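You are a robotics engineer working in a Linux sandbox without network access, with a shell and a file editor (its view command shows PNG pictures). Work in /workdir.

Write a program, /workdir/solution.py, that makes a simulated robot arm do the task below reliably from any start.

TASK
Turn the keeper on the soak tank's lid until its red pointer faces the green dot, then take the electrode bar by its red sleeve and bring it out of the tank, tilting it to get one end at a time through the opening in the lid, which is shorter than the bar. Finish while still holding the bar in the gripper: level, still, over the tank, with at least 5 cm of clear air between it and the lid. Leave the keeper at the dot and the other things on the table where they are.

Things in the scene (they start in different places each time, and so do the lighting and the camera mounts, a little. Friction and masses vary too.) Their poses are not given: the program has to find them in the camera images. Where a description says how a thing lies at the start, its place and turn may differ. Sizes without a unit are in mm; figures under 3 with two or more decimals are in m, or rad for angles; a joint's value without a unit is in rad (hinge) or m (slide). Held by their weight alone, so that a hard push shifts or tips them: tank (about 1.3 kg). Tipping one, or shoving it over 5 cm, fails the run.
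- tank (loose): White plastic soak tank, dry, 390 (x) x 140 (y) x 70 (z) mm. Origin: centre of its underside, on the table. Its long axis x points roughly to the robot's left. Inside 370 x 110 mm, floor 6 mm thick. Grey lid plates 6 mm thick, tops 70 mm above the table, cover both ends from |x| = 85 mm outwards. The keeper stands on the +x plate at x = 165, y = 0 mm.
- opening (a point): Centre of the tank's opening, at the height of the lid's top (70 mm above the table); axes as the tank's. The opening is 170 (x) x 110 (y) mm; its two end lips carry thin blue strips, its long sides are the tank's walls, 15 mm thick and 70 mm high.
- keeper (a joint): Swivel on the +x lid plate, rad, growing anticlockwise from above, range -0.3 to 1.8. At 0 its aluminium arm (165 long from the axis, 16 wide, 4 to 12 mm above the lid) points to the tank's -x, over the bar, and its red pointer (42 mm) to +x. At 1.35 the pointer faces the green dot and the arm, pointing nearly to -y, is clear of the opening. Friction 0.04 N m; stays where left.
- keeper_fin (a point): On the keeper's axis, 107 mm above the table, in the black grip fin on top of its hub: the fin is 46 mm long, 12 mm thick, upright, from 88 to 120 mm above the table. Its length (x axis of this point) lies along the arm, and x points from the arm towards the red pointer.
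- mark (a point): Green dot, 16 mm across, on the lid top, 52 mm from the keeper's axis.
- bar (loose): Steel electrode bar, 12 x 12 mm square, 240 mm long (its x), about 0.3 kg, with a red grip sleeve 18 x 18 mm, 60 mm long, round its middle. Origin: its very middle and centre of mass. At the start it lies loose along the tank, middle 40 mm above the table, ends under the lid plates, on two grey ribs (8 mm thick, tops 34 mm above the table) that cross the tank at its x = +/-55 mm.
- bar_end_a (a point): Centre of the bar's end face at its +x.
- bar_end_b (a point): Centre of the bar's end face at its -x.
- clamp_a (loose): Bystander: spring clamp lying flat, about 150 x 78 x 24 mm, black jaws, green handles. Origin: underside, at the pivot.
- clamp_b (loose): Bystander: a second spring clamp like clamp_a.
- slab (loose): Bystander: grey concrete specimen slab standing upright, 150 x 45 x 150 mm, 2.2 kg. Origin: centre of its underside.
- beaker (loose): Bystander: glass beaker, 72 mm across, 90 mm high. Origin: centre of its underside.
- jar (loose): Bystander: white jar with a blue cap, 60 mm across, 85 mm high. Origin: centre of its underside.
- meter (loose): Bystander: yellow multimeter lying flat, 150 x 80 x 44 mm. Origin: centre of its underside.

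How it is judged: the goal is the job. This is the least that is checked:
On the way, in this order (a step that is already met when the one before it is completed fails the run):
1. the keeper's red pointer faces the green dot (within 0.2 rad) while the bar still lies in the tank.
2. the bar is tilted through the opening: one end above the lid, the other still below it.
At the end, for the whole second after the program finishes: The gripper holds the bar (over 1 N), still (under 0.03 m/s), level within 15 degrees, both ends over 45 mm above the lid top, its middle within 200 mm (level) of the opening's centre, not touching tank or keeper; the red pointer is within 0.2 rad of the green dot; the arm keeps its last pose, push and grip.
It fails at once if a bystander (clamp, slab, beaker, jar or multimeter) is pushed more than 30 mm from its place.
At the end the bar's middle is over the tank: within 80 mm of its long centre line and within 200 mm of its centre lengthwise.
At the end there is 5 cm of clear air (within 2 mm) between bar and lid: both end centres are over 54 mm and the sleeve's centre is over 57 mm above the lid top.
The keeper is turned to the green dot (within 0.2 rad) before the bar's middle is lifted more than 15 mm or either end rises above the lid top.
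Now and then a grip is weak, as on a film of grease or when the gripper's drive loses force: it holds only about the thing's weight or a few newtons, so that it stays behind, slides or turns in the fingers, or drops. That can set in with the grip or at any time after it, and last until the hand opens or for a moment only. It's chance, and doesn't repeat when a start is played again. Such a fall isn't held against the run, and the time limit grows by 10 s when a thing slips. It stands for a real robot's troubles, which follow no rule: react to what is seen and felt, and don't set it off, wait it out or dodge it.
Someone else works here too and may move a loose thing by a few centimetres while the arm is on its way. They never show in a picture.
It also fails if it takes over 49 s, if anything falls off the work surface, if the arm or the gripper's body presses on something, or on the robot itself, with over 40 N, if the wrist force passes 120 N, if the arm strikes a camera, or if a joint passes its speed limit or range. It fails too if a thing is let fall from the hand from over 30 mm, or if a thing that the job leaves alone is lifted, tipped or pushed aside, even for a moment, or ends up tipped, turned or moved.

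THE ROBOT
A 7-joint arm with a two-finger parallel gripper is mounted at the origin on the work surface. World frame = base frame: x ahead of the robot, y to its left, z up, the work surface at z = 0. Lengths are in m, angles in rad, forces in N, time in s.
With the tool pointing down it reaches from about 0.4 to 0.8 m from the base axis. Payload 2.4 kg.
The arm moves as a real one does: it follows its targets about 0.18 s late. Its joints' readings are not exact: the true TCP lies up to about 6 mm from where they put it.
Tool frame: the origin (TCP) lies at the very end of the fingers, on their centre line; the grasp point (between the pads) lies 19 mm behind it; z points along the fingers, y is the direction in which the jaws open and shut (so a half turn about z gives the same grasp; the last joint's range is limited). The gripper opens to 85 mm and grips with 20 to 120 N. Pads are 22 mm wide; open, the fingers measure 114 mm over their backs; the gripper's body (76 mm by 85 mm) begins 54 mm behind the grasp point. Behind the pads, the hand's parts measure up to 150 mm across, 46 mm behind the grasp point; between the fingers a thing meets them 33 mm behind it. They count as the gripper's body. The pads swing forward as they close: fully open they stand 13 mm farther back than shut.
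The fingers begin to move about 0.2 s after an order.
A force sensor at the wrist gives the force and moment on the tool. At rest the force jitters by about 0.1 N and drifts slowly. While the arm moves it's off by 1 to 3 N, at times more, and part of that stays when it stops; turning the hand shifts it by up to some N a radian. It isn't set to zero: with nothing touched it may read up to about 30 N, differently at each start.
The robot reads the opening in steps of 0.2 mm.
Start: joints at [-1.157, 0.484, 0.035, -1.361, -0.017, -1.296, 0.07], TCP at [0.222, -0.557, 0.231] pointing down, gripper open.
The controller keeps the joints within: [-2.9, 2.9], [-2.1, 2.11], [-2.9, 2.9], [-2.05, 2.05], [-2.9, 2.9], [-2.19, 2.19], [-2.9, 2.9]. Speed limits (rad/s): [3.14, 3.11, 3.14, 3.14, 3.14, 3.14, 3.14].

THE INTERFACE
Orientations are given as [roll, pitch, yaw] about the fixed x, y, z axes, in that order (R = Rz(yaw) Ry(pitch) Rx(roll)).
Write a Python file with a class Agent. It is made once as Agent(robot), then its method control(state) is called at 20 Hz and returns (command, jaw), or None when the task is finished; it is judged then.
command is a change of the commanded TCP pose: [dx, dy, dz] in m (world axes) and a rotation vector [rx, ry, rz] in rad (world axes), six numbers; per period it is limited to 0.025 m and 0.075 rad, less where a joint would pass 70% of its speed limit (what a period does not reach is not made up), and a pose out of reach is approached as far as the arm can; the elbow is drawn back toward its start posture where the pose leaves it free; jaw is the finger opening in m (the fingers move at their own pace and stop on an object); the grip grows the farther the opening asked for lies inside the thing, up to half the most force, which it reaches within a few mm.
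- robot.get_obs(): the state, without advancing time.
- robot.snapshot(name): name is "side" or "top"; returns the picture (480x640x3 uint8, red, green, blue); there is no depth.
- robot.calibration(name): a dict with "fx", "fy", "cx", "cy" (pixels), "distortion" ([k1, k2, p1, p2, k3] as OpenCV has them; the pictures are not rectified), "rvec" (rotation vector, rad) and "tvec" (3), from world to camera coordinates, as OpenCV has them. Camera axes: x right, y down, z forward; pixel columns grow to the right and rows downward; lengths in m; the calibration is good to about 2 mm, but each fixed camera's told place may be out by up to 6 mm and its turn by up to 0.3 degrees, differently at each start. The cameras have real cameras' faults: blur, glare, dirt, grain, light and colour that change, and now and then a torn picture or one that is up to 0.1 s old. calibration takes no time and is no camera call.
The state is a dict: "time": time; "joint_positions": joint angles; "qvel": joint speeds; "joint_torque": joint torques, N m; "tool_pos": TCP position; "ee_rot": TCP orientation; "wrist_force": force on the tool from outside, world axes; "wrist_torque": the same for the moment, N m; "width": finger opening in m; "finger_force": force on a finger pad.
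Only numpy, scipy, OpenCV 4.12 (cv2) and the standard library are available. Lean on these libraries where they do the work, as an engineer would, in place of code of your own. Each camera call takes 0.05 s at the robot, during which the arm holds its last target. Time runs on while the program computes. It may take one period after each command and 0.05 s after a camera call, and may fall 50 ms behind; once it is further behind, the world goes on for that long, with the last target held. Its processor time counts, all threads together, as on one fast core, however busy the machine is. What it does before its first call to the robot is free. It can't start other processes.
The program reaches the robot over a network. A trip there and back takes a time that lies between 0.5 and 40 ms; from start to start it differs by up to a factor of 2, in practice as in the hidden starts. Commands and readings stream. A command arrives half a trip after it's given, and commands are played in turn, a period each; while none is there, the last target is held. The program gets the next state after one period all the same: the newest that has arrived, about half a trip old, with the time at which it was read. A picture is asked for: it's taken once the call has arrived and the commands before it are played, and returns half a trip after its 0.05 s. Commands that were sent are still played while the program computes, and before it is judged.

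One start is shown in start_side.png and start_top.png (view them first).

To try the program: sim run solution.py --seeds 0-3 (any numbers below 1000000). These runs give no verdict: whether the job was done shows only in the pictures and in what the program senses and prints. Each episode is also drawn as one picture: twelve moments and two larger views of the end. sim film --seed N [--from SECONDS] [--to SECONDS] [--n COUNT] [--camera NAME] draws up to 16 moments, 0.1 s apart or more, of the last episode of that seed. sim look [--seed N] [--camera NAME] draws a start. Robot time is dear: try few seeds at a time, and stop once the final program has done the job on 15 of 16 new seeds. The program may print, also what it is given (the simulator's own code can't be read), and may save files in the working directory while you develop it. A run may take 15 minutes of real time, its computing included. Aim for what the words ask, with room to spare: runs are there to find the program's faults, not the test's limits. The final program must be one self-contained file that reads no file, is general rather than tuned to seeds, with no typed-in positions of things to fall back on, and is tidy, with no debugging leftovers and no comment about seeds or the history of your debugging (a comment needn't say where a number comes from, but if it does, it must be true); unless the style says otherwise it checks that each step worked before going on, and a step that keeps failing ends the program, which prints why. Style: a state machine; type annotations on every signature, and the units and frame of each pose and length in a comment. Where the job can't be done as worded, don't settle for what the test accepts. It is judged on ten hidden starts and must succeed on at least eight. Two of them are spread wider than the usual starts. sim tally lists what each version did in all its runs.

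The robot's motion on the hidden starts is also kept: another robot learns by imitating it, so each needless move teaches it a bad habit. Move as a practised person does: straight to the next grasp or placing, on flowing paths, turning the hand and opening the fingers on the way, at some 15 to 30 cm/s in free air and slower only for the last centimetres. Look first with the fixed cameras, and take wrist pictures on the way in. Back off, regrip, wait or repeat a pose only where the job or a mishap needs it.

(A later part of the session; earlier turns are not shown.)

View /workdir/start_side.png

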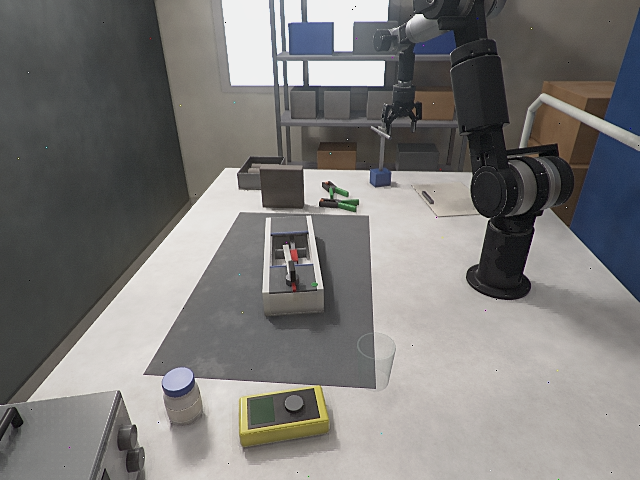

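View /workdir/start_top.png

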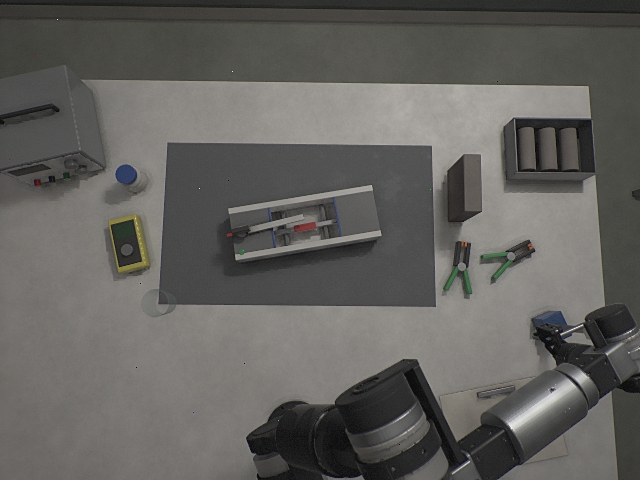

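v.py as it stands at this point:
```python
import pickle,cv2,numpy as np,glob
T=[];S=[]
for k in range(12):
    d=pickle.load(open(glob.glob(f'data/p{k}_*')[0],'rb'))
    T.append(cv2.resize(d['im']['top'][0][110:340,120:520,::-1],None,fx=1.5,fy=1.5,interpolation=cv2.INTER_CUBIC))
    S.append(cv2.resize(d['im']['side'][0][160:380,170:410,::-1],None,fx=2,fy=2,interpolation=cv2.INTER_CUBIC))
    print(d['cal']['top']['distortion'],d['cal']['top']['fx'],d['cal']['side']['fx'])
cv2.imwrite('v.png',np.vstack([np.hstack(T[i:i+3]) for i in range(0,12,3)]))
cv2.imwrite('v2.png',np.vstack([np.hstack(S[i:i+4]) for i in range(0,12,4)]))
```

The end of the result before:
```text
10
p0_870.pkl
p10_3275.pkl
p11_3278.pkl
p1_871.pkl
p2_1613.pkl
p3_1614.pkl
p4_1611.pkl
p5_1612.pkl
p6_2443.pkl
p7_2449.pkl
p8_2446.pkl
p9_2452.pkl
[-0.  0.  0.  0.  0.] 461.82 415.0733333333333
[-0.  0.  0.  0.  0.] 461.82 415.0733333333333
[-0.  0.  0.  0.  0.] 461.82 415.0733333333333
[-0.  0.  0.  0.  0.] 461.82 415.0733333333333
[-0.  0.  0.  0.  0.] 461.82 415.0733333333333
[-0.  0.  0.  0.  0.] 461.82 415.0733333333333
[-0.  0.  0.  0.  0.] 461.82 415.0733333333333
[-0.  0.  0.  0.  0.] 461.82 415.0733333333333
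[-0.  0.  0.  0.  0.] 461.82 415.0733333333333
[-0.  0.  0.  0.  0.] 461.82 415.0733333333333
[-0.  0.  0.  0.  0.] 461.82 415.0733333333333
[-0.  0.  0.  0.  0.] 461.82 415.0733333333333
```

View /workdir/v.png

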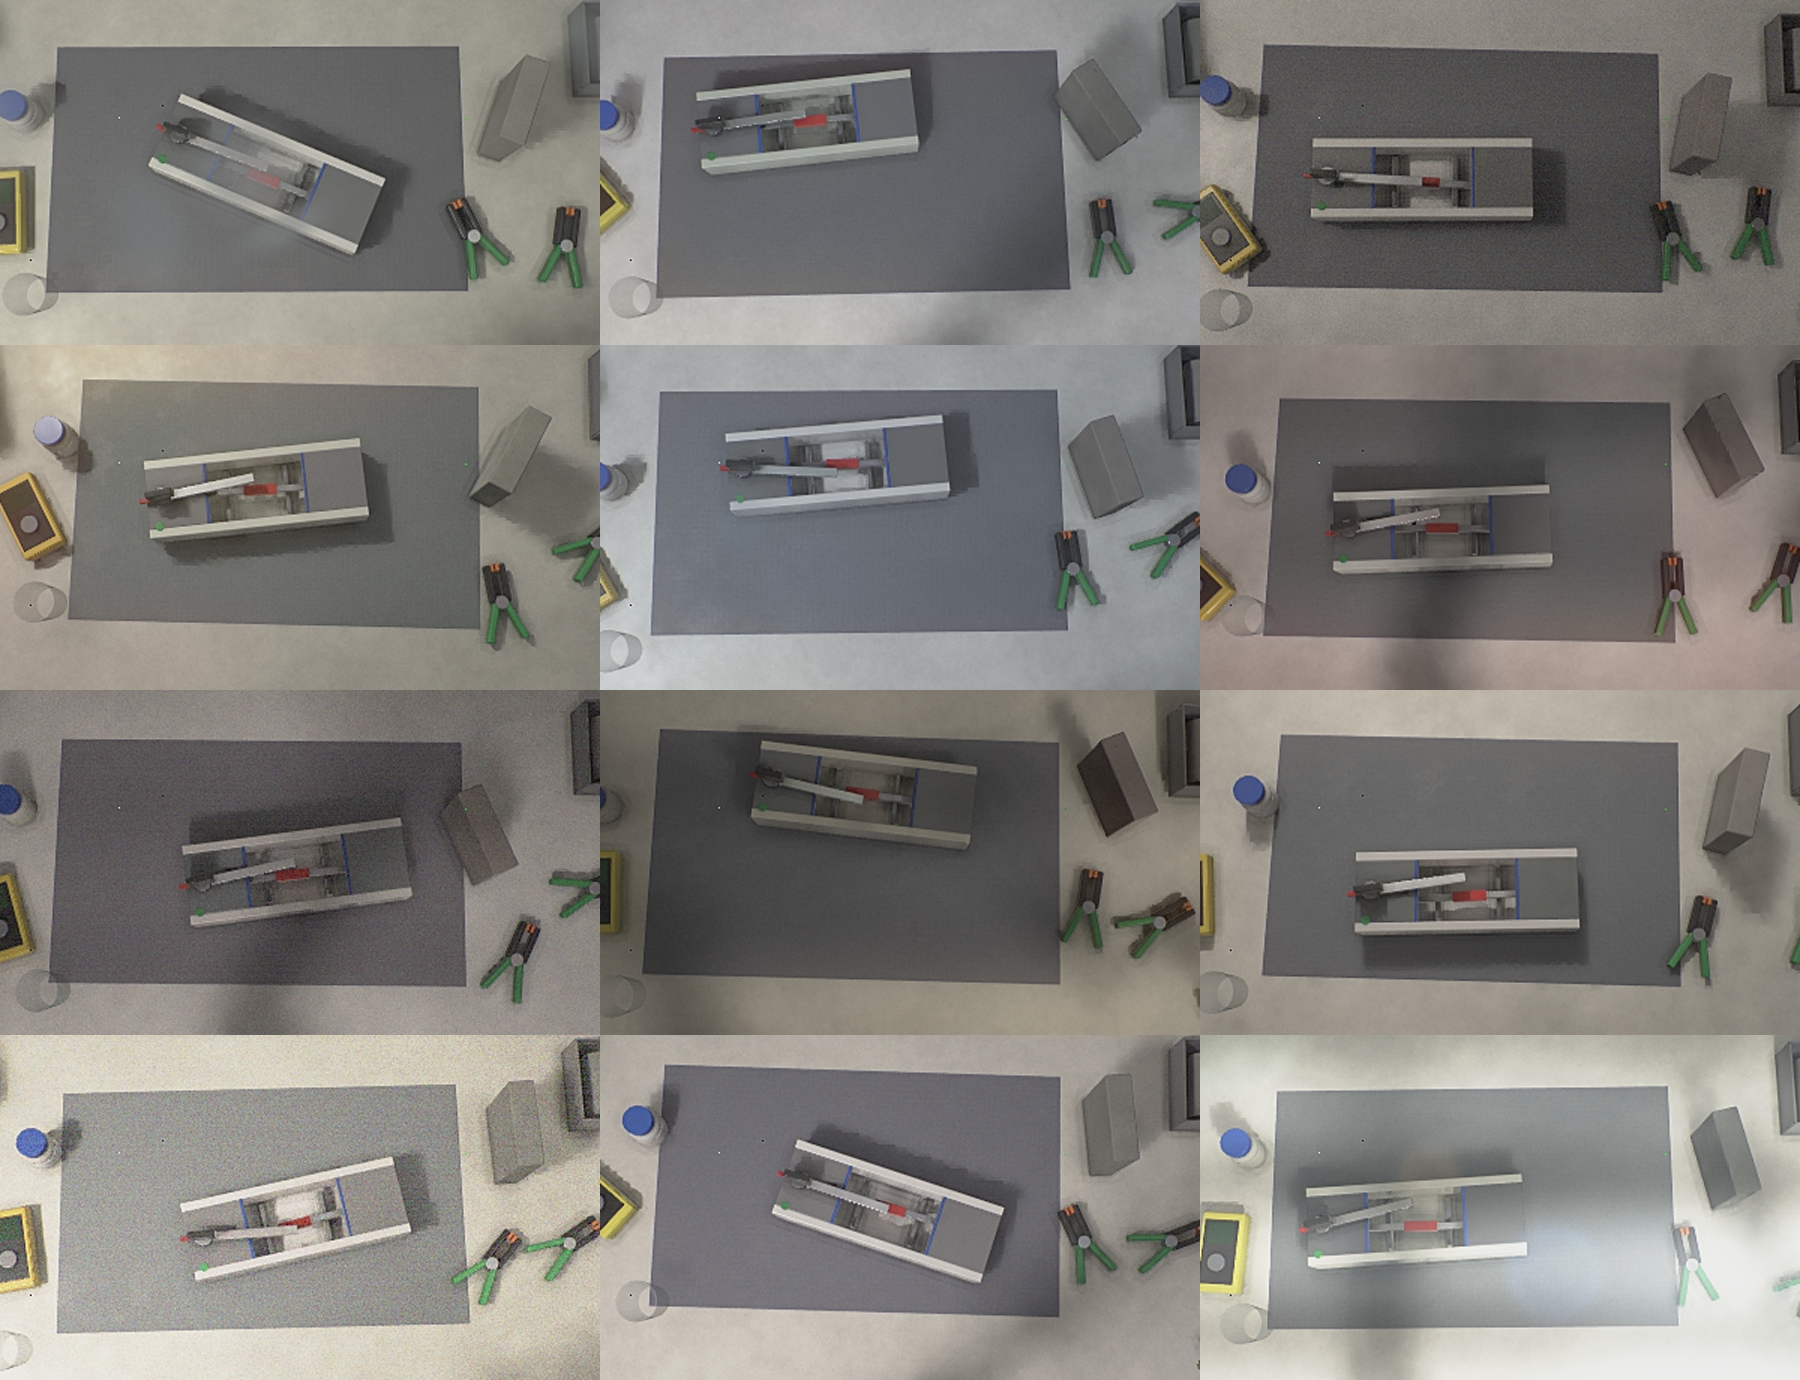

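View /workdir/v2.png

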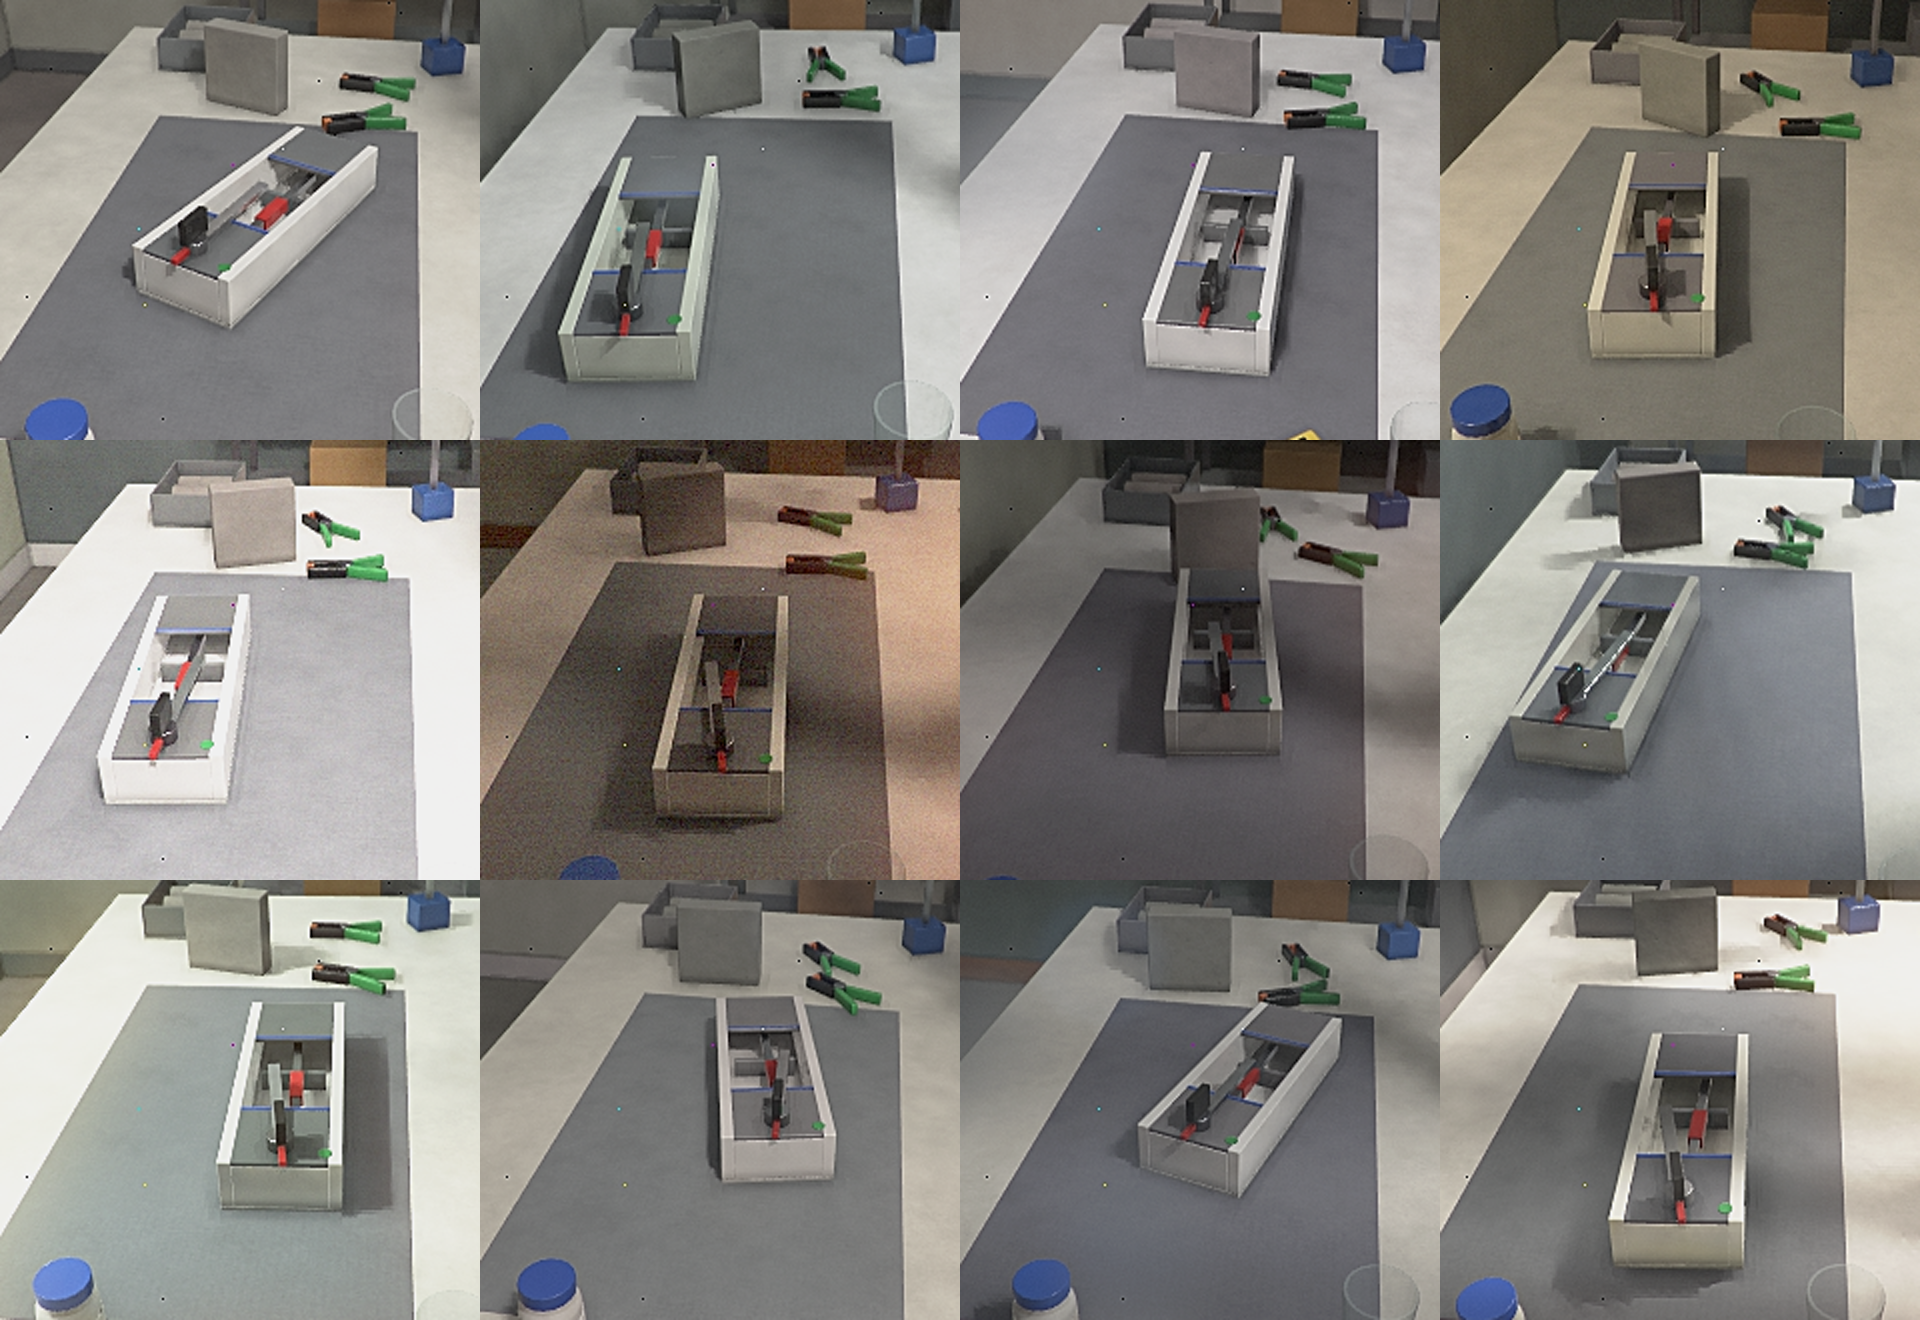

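```bash
cd /workdir; cat > part1.py <<'E'
"""Turn the soak tank's keeper to its mark, then thread the electrode bar out of the tank.

Lengths are in m, angles in rad, forces in N and times in s, unless a comment says px.
Frames:
  world  the robot's base frame, as the (corrected) cameras see it.
  tank   origin at the centre of the tank's underside, x towards the keeper, z up.
  bar    origin at the bar's middle, x along it (on the keeper's side), z up when level.
  hand   origin at the TCP, y along the jaws' travel, z from the fingertips to the wrist.
A "pose" is [x, y, z, roll, pitch, yaw] with R = Rz Ry Rx; a "transform" is a 4 x 4 matrix.
A positive pitch lowers a frame's +x end.
"""
from __future__ import annotations

import itertools
from dataclasses import dataclass
from enum import Enum, auto
from typing import Any, Callable

import cv2
import numpy as np
from scipy.ndimage import uniform_filter1d
from scipy.optimize import least_squares
from scipy.spatial.transform import Rotation

Array = np.ndarray
cv2.setNumThreads(1)

# The scene's dimensions: m and rad, tank frame.
TANK_X, TANK_Y, INNER_Y = 0.195, 0.070, 0.055  # half length, half width, inner half width
LID_TOP, LID_UNDER, LIP_X = 0.070, 0.064, 0.085
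RIB_X, RIB_TOP = 0.059, 0.034  # a rib's outer top edge
STRIP_X = 0.0875  # centre line of a blue strip
KEEPER_X, POINTER_Z, FIN_TOP = 0.165, 0.078, 0.120
KEEPER_GOAL = 1.35
MARK = np.array([KEEPER_X + 0.052 * np.cos(KEEPER_GOAL), 0.052 * np.sin(KEEPER_GOAL), LID_TOP])
FIN_WIDTH, SLEEVE_WIDTH = 0.012, 0.018
BAR_HALF, BAR_REST_Z = 0.120, 0.040
SLEEVE_CORNERS = np.array(list(itertools.product((-0.03, 0.03), (-0.009, 0.009), (-0.009, 0.009))))  # m, bar frame


def transform(pose: Array) -> Array:
    """Pose (m, rad) to transform, in the same frame."""
    matrix = np.eye(4)
    matrix[:3, :3] = Rotation.from_euler("xyz", pose[3:]).as_matrix()
    matrix[:3, 3] = pose[:3]
    return matrix


def pose_of(matrix: Array) -> Array:
    """Transform to pose (m, rad), in the same frame."""
    return np.r_[matrix[:3, 3], Rotation.from_matrix(matrix[:3, :3]).as_euler("xyz")]


def planar(place: Array) -> Array:
    """Transform of a frame standing on the table at [x, y, yaw] (m, rad, world)."""
    c, s = np.cos(place[2]), np.sin(place[2])
    return np.array([[c, -s, 0, place[0]], [s, c, 0, place[1]], [0, 0, 1, 0], [0, 0, 0, 1]])


def apply(matrix: Array, points: Array) -> Array:
    """Carry points (m) from a transform's own frame to its parent frame."""
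    return points @ matrix[:3, :3].T + matrix[:3, 3]


# ------------------------------------------------------------------------------ vision


class Camera:
    """A fixed pinhole camera."""

    def __init__(self, calibration: dict[str, Any]) -> None:
        c = calibration
        self.intrinsics = np.array([[c["fx"], 0, c["cx"]], [0, c["fy"], c["cy"]], [0, 0, 1.0]])  # px
        self.distortion = np.asarray(c["distortion"], float)
        self.rotation = cv2.Rodrigues(np.asarray(c["rvec"], float))[0]  # world to camera
        self.centre = -self.rotation.T @ np.asarray(c["tvec"], float)  # m, world

    def mount(self, error: Array) -> tuple[Array, Array]:
        """Rotation and centre after correcting them by [shift (m, world), turn (rad, camera)]."""
        return cv2.Rodrigues(error[3:])[0] @ self.rotation, self.centre + error[:3]

    def project(self, points: Array, error: Array | None = None) -> Array:
        """Points (m, world) to px, optionally with a trial correction of the mount."""
        rotation, centre = (self.rotation, self.centre) if error is None else self.mount(error)
        rays = (points - centre) @ (self.intrinsics @ rotation).T
        return rays[..., :2] / rays[..., 2:]


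class View:
    """One picture, split into maps of brightness and of blue, green and red content."""

    def __init__(self, camera: Camera, picture: Array) -> None:
        self.camera = camera
        if camera.distortion.any():
            picture = cv2.undistort(picture, camera.intrinsics, camera.distortion)
        # The median takes out stuck pixels; the rest of the picture keeps its detail.
        median = cv2.medianBlur(picture, 3)
        stuck = cv2.cvtColor(cv2.absdiff(picture, median), cv2.COLOR_RGB2GRAY) > 70
        picture = cv2.copyTo(median, stuck.view(np.uint8), picture.copy())
        r, g, b = cv2.split(cv2.GaussianBlur(picture.astype(np.float32), (0, 0), 0.6))
        grey = (r + g + b) / 3
        self.light = cv2.log(grey + 12)
        level = cv2.blur(grey, (15, 15)) + 12
        self.blue = (b - (r + g) / 2) / level
        self.green = (g - (r + b) / 2) / level
        self.red = (r - cv2.max(g, b)) / level


def sample(image: Array, pixels: Array) -> Array:
    """Interpolate a map at an (n, m, 2) array of px positions."""
    return cv2.remap(image, pixels.astype(np.float32), None, cv2.INTER_LINEAR, borderMode=cv2.BORDER_REPLICATE)


class TankFinder:
    """Finds the tank's place [x, y, yaw] (m, rad, world): template search, then an edge fit."""

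    CELL = 0.004  # m per cell of the plan view at the lid's height
    HALF = 56  # cells from a template's centre to its border
    YAWS = np.pi / 2 + np.arange(-1.0, 1.01, 0.05)  # rad, world: the tank's x points roughly left
    MOUNT_SIGMA = np.array([0.0035] * 3 + [0.0025] * 3)  # m, rad: doubt in a told camera mount

    def __init__(self) -> None:
        self.templates = [self._template(yaw) for yaw in self.YAWS]

    def _template(self, yaw: float) -> Array:
        """What _plan_view shows of the lid's plane for a tank at this yaw."""
        steps = np.arange(-self.HALF, self.HALF + 1) * self.CELL
        gx, gy = np.meshgrid(steps, steps)
        c, s = np.cos(yaw), np.sin(yaw)
        x, y = c * gx + s * gy, c * gy - s * gx  # m, tank frame

        def near(distance: Array) -> Array:
            return np.exp(-0.5 * (distance / self.CELL) ** 2)

        ax, ay = np.abs(x), np.abs(y)
        across = np.sign(y) * (ax < TANK_X) * (near(ay - INNER_Y) * (ax > LIP_X) - 0.5 * near(ay - TANK_Y))
        along = -np.sign(x) * near(ax - TANK_X) * (ay > INNER_Y) * (ay < TANK_Y)
        blue = near(ax - STRIP_X) * (ay < INNER_Y)
        green = 3 * (np.hypot(x - MARK[0], y - MARK[1]) < 0.008)
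        return np.dstack([c * along - s * across, s * along + c * across, blue, green]).astype(np.float32)

    def _plan_view(self, view: View, xs: Array, ys: Array) -> Array:
        """Edge directions, blue and green on a grid (m, world) at the lid's height."""
        gx, gy = np.meshgrid(xs, ys)
        pixels = view.camera.project(np.dstack([gx, gy, np.full_like(gx, LID_TOP)]))
        light = sample(view.light, pixels)
        dx, dy = cv2.Sobel(light, -1, 1, 0, scale=0.25), cv2.Sobel(light, -1, 0, 1, scale=0.25)
        norm = cv2.magnitude(dx, dy) + 0.15
        colours = [sample(image, pixels) for image in (view.blue, view.green)]
        return np.dstack([dx / norm, dy / norm] + [np.clip(6 * (c - cv2.blur(c, (11, 11))), -1, 1) for c in colours])

    def search(self, views: list[View], around: Array, reach: float, turn: float) -> Array:
        """Best template match within reach (m) and turn (rad) of a place."""
        cells = self.HALF + int(reach / self.CELL)
        steps = np.arange(-cells, cells + 1) * self.CELL
        xs, ys = around[0] + steps, around[1] + steps
        plan = sum(self._plan_view(view, xs, ys) for view in views)
        matches = []
        for k in np.flatnonzero(np.abs(self.YAWS - around[2]) <= turn):
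            _, score, _, (i, j) = cv2.minMaxLoc(cv2.matchTemplate(plan, self.templates[k], cv2.TM_CCORR))
            matches.append((score, xs[i + self.HALF], ys[j + self.HALF], self.YAWS[k]))
        return np.array(max(matches)[1:])

    @staticmethod
    def _probes(eye: Array) -> Array:
        """Rows [point (m), unit step towards the bright side, kind], tank frame, for a camera at eye.

        Kind 0 is an edge of the white walls, 1 a blue strip and 2 the green dot.
        """
        rows = [[*MARK, 1, 0, 0, 2], [*MARK, 0, 1, 0, 2]] * 2
        for side in (-1, 1):
            outline_z = 0.0 if side * eye[1] > TANK_Y else LID_TOP
            for x in np.linspace(-0.18, 0.18, 13):
                rows.append([x, side * TANK_Y, outline_z, 0, -side, 0, 0])
            for end in (-1, 1):
                for x in np.linspace(0.10, 0.16, 5):
                    rows.append([end * x, side * INNER_Y, LID_TOP, 0, side, 0, 0])
                for y in (0.015, 0.025, 0.035, 0.045):
                    rows.append([end * STRIP_X, side * y, LID_TOP, 1, 0, 0, 1])
                if end * eye[0] > TANK_X + 0.1:
                    rows += [[end * TANK_X, side * y, 0, -end, 0, 0, 0] for y in (0.02, 0.04, 0.06)]
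                else:
                    rows.append([end * TANK_X, side * 0.0625, LID_TOP, -end, 0, 0, 0])
        return np.array(rows, float)

    def _measure(self, view: View, place: Array, span: float) -> tuple[Array, Array, Array]:
        """Look up to span (px) across each model edge.

        Returns the points found (m, tank frame), their picture normals and their positions (px) along them.
        """
        tank = planar(place)
        probes = self._probes(apply(np.linalg.inv(tank), view.camera.centre))
        points, kind = probes[:, :3], probes[:, 6]
        pixels = view.camera.project(apply(tank, points))
        inward = view.camera.project(apply(tank, points + 0.001 * probes[:, 3:6])) - pixels
        along = view.camera.project(apply(tank, points + 0.001 * np.cross(probes[:, 3:6], [0, 0, 1]))) - pixels
        along /= np.linalg.norm(along, axis=1, keepdims=True)
        normal = along[:, ::-1] * [1, -1]
        normal *= np.sign(np.sum(normal * inward, axis=1, keepdims=True))
        offsets = np.arange(-span, span + 0.01, 0.25)  # px

        def profile(image: Array, shift: float) -> Array:
            line = pixels[:, None] + (offsets + shift)[:, None] * normal[:, None]
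            return sum(sample(image, line + k * along[:, None]) for k in (-1, 0, 1)) / 3

        def ridge(image: Array, width: float) -> Array:
            centre = (profile(image, -width / 4) + profile(image, width / 4)) / 2
            return centre - (profile(image, -width) + profile(image, width)) / 2

        edge = profile(view.light, 0.8) - profile(view.light, -0.8)
        response = np.choose(kind.astype(int)[:, None], [edge, ridge(view.blue, 3), ridge(view.green, 5)])
        peak = response.argmax(axis=1)
        found = (response.max(axis=1) > 0.06) & (peak > 0) & (peak < len(offsets) - 1)
        return points[found], normal[found], (np.sum(pixels * normal, axis=1) + offsets[peak])[found]

    def refine(self, views: list[View], place: Array, align: bool = False) -> tuple[Array, int]:
        """Fit the place to the edges seen; returns it and the number of edge points that agree.

        With align, the cameras' mounts are fitted too and corrected, so that they agree on the tank.
        """
        guess = np.r_[place, np.zeros(6 * len(views) if align else 0)]
        for span in (4.0, 2.5):
            edges = [self._measure(view, guess[:3], span + (2 if align else 0)) for view in views]
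            count = sum(len(points) for points, _, _ in edges)
            if count < 10:
                return place, 0

            def misfit(x: Array) -> Array:
                tank, errors = planar(x[:3]), x[3:].reshape(-1, 6)
                parts = [
                    np.sum(view.camera.project(apply(tank, points), errors[k] if align else None) * normal, 1) - seen
                    for k, (view, (points, normal, seen)) in enumerate(zip(views, edges))
                ]
                return np.concatenate(parts + [np.repeat(errors / self.MOUNT_SIGMA / 2, 4)])

            fit = least_squares(misfit, guess, loss="cauchy", f_scale=0.7, x_scale=0.01, ftol=1e-3, max_nfev=12)
            guess = fit.x
        agree = int(np.sum(np.abs(fit.fun[:count]) < 1.0))
        if align and agree >= MIN_EDGES * len(views):
            for view, error in zip(views, guess[3:].reshape(-1, 6)):
                view.camera.rotation, view.camera.centre = view.camera.mount(error)
        return guess[:3], agree


MIN_EDGES = 35  # edge points that must agree before the tank's place is believed


def keeper_angle(views: list[View], place: Array) -> float | None:
    """The keeper's angle (rad, tank frame) from its red pointer, or None if that is hidden."""
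    angles = np.arange(-0.7, 2.2, 0.02)
    radii = np.linspace(0.028, 0.039, 5)[:, None]  # m from the keeper's axis
    x, y = KEEPER_X + radii * np.cos(angles), radii * np.sin(angles)
    points = apply(planar(place), np.dstack([x, y, np.full_like(x, POINTER_Z)]))
    red = sum(sample(view.red, view.camera.project(points)).mean(axis=0) for view in views)
    red -= np.median(red)
    if red.max() < 0.12:
        return None
    weight = np.clip(red - red.max() / 2, 0, None) * (np.abs(angles - angles[red.argmax()]) < 0.4)
    return float(np.average(angles, weights=weight))


def sleeve_outline(view: View, place: Array, around: Array, reach: Array) -> Array | None:
    """Outline (px) of the largest red patch in the box around +/- reach (m, tank frame)."""
    zoom = 3
    tank = planar(place)
    box = view.camera.project(apply(tank, around + reach * np.sign(SLEEVE_CORNERS)))
    low = np.maximum(np.floor(box.min(axis=0)).astype(int), 0)
    high = np.ceil(box.max(axis=0)).astype(int)
    red = view.red[low[1]:high[1], low[0]:high[0]]
    if min(red.shape) < 4:
        return None
    red = cv2.resize(red - np.median(red), None, fx=zoom, fy=zoom, interpolation=cv2.INTER_LINEAR)
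    inside = np.zeros(red.shape, np.uint8)
    cv2.fillConvexPoly(inside, cv2.convexHull(((box - low) * zoom).astype(np.int32)), 1)
    pointer = view.camera.project(apply(tank, np.array([0.172, 0.030, POINTER_Z])))
    cv2.circle(inside, tuple(((pointer - low) * zoom).astype(int).tolist()), 9 * zoom, 0, -1)
    red *= inside
    peak = cv2.blur(red, (3 * zoom, 3 * zoom)).max()
    if peak < 0.12:
        return None
    outlines, _ = cv2.findContours((red > 0.45 * peak).view(np.uint8), cv2.RETR_EXTERNAL, cv2.CHAIN_APPROX_SIMPLE)
    outline = max(outlines, key=cv2.contourArea)
    if cv2.contourArea(outline) < 15 * zoom**2:
        return None
    return (outline[:, 0] + 0.5) / zoom - 0.5 + low


def fit_bar(seen: list[tuple[View, Array]], place: Array, prior: Array, sigma: Array) -> tuple[Array, float]:
    """Bar pose (m, rad, tank frame) whose sleeve fills the outlines seen, and the misfit (px).

    Outline and model are compared by how far they extend in 24 directions. Part of the sleeve may be
    hidden, so a model that sticks out of the outline counts for less than one that falls short of it.
    """
    turns = np.linspace(0, 2 * np.pi, 24, endpoint=False)
    directions = np.array([np.cos(turns), np.sin(turns)])
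    extents = [(outline @ directions).max(axis=0) + 0.3 for _, outline in seen]  # px; blur rounds the corners
    tank = planar(place)

    def excess(step: Array) -> Array:
        corners = apply(tank @ transform(prior + step * sigma), SLEEVE_CORNERS)
        model = [(view.camera.project(corners) @ directions).max(axis=0) for view, _ in seen]
        return np.concatenate(model) - np.concatenate(extents)

    def misfit(step: Array) -> Array:
        over = excess(step)
        return np.r_[np.where(over > 0, np.sqrt(np.log1p(over**2)), over), step]

    fit = least_squares(misfit, np.zeros(6), ftol=1e-3, max_nfev=15)
    return prior + fit.x * sigma, float(np.abs(excess(fit.x)).mean())
E
cat > t1.py <<'E'
from part1 import *
import pickle,glob,time
np.set_printoptions(precision=4,suppress=True,linewidth=200)
F=TankFinder();tiles=[]
for k in range(12):
    d=pickle.load(open(glob.glob(f'data/p{k}_*')[0],'rb'))
    cams={n:Camera(d['cal'][n]) for n in('top','side')}
    t0=time.time();V=[View(cams[n],d['im'][n][0]) for n in cams];t1=time.time()
    p0=F.search(V,np.array([.6,0,np.pi/2]),.25,1.1);t2=time.time()
    a=[F.refine([v],p0) for v in V]
    t3=time.time();p,n=F.refine(V,p0,True);t4=time.time()
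    V2=[View(cams[n],d['im'][n][1]) for n in cams]
    t5=time.time();q=F.search(V2[1:],p+[.02,.02,.1],.06,.26);b=[F.refine([V2[0]],p),F.refine([V2[1]],q)];t6=time.time()
    print(k,p,n,'raw',[( (x-p)*1e3,m) for x,m in a],'\n    trk',[((x-p)*1e3,m) for x,m in b],[round(keeper_angle([v],p) or -9,2) for v in V],np.array([t1-t0,t2-t1,t4-t3,t6-t5]))
    seen=[(v,o) for v in V if (o:=sleeve_outline(v,p,np.array([0,0,.04]),np.array([.08,.05,.02]))) is not None]
    t0=time.time();bar,e=fit_bar(seen,p,np.array([0,0,.04,0,0,0]),np.array([.03,.03,.001,.01,.01,.1]));print('    bar',bar,e,len(seen),time.time()-t0)
    for v,nm in zip(V,cams):
        c=v.camera.project(apply(planar(p),np.array([.03,0,.05]))).astype(int);w=(100,60) if nm=='top' else (60,60);o=c-w
        im=cv2.resize(d['im'][nm][0][o[1]:o[1]+2*w[1],o[0]:o[0]+2*w[0],::-1],None,fx=3,fy=3,interpolation=cv2.INTER_CUBIC)
        P=v.camera.project(apply(planar(p),F._probes(apply(np.linalg.inv(planar(p)),v.camera.centre))[:,:3]))
        for u in P: cv2.circle(im,tuple(((u-o+.5)*3-.5).round().astype(int).tolist()),1,(0,0,255),-1)
        h=cv2.convexHull(((v.camera.project(apply(planar(p)@transform(bar),SLEEVE_CORNERS))-o+.5)*3-.5).round().astype(np.int32));cv2.polylines(im,[h],True,(0,255,255))
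        tiles.append(im)
cv2.imwrite('v.png',np.vstack([np.hstack(tiles[i:i+4]) for i in range(0,24,4)]))
E
python3 t1.py
```

View /workdir/v.png

```text
0 [ 0.5383 -0.0203  1.1625] 142 raw [(array([ 3.5575,  2.0392, -0.7403]), 69), (array([-3.8869,  8.5397,  1.2354]), 71)] 
    trk [(array([ 0.0885,  0.0796, -0.5856]), 69), (array([-0.1312, -0.3052,  1.8765]), 72)] [0.07, 0.05] [0.0666 0.4535 0.0624 0.0775]
    bar [ 0.004   0.0087  0.04   -0.0011 -0.0042  0.0971] 1.2874496925611358 2 0.02281498908996582
1 [0.6431 0.0973 1.6636] 142 raw [(array([-2.3762,  6.3213,  0.3731]), 70), (array([ 0.7659, -1.0992, -0.9469]), 71)] 
    trk [(array([ 0.0261, -0.0127,  0.0121]), 70), (array([-0.0738, -0.2684, -0.4819]), 72)] [0.06, 0.04] [0.0504 0.4306 0.0563 0.0701]
    bar [-0.0024 -0.0018  0.0397 -0.0015 -0.0031 -0.0104] 1.5729044106025736 2 0.00806879997253418
2 [0.5334 0.0636 1.5936] 133 raw [(array([-0.1562, -0.1194, -1.039 ]), 70), (array([0.1384, 6.7448, 0.1169]), 64)] 
    trk [(array([-0.0679, -0.0098, -0.2955]), 70), (array([-0.0322,  0.1424,  0.699 ]), 64)] [-0.05, -0.06] [0.0115 0.3989 0.0498 0.07  ]
    bar [ 0.0023  0.0058  0.0404 -0.0007 -0.0018 -0.0333] 3.725709029554251 2 0.008580207824707031
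3 [0.572  0.0324 1.7021] 131 raw [(array([ 0.4219, -1.1705,  0.3774]), 62), (array([ 0.5583, -1.2885, -0.7864]), 74)] 
    trk [(array([-0.1627, -0.0345,  0.2017]), 64), (array([-0.0756, -0.118 , -0.7069]), 74)] [0.12, 0.11] [0.0185 0.4148 0.0492 0.0686]
    bar [-0.0071  0.0016  0.0399 -0.0011 -0.0024  0.0559] 1.924094831176916 2 0.010361433029174805
4 [0.6322 0.035  1.6531] 131 raw [(array([-0.7371,  1.5512, -3.2845]), 70), (array([0.6014, 2.8575, 1.8215]), 71)] 
    trk [(array([ 0.2083,  0.1054, -1.8234]), 70), (array([0.0773, 0.0958, 0.9912]), 73)] [-0.14, -0.13] [0.0118 0.3772 0.0396 0.0659]
    bar [-0.0067 -0.0032  0.0399 -0.0009 -0.003  -0.0053] 1.7969220813337532 2 0.008625507354736328
5 [0.5257 0.047  1.6206] 140 raw [(array([-2.3046,  0.0145, -3.5654]), 69), (array([1.9162, 6.9457, 4.0807]), 70)] 
    trk [(array([ 0.0021, -0.0219, -1.9391]), 69), (array([0.0481, 0.505 , 2.1818]), 72)] [0.16, 0.17] [0.012  0.3796 0.0459 0.0727]
    bar [ 0.0026 -0.0023  0.0396 -0.0017 -0.0034 -0.0221] 1.5152803892735693 2 0.011036157608032227
6 [ 0.5296 -0.0697  1.7132] 135 raw [(array([-0.7011, -2.194 ,  2.4711]), 68), (array([ 0.6093, -1.1033, -1.4658]), 70)] 
    trk [(array([-0.0151, -0.1912,  1.7958]), 67), (array([ 0.1265, -0.8403, -0.7857]), 68)] [0.11, 0.09] [0.0113 0.3627 0.047  0.0691]
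    bar [ 0.0079  0.0028  0.0398 -0.0018 -0.0028 -0.0278] 1.499798195988623 2 0.008170127868652344
7 [ 0.6624 -0.0202  1.4789] 144 raw [(array([ 2.3174,  3.542 , -1.4592]), 69), (array([-0.7305, -3.2589,  1.8251]), 73)] 
    trk [(array([-0.0089,  0.0669, -0.721 ]), 69), (array([-0.0941, -0.1191,  1.5606]), 73)] [-0.09, -0.12] [0.0106 0.3704 0.0411 0.0701]
    bar [ 0.0053 -0.0006  0.0399 -0.0008 -0.0031  0.0296] 2.257318917575692 2 0.00975179672241211
8 [0.4882 0.0072 1.6178] 131 raw [(array([-2.0459, -1.221 ,  0.0141]), 63), (array([1.9772, 1.3633, 1.2402]), 69)] 
    trk [(array([-0.0247,  0.0335,  0.1443]), 63), (array([0.0757, 0.3596, 0.2299]), 69)] [0.14, 0.13] [0.0118 0.4189 0.0429 0.0707]
    bar [-0.0029  0.0054  0.0397 -0.0014 -0.0033 -0.036 ] 1.5837592048109694 2 0.009057998657226562
9 [ 0.5289 -0.0624  1.7734] 126 raw [(array([ 2.087 ,  1.2719, -3.3614]), 56), (array([-2.9889, 18.8854,  3.2279]), 64)] 
    trk [(array([-0.2412, -0.1008, -2.1009]), 57), (array([-0.0237, -0.1233,  2.2108]), 72)] [-0.15, -0.13] [0.0134 0.3893 0.0518 0.0714]
    bar [ 0.004   0.0084  0.0397 -0.0013 -0.0031  0.0595] 2.1542859704308075 2 0.019597768783569336
10 [ 0.5117 -0.0567  1.2743] 141 raw [(array([ 0.6351, -0.7635, -1.7838]), 70), (array([-0.4402,  9.7818,  0.4671]), 68)] 
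    trk [(array([-0.0545, -0.0502, -0.9803]), 70), (array([0.0737, 0.2055, 1.3904]), 72)] [0.02, 0.0] [0.0121 0.404  0.0549 0.0684]
    bar [ 0.0009 -0.0049  0.0399 -0.0009 -0.0035  0.1355] 2.7338078158771215 2 0.00735926628112793
11 [0.523  0.0948 1.6306] 139 raw [(array([-7.1365,  1.9894,  0.1282]), 67), (array([ 6.1126, -1.8659,  0.7828]), 72)] 
    trk [(array([-0.1015,  0.1221, -0.1459]), 67), (array([ 0.0627, -0.0672, -0.0487]), 72)] [0.2, 0.19] [0.0145 0.4556 0.0633 0.0928]
    bar [-0.0047  0.0083  0.0397 -0.001  -0.0035 -0.0441] 1.3577453433464288 2 0.010560750961303711
```

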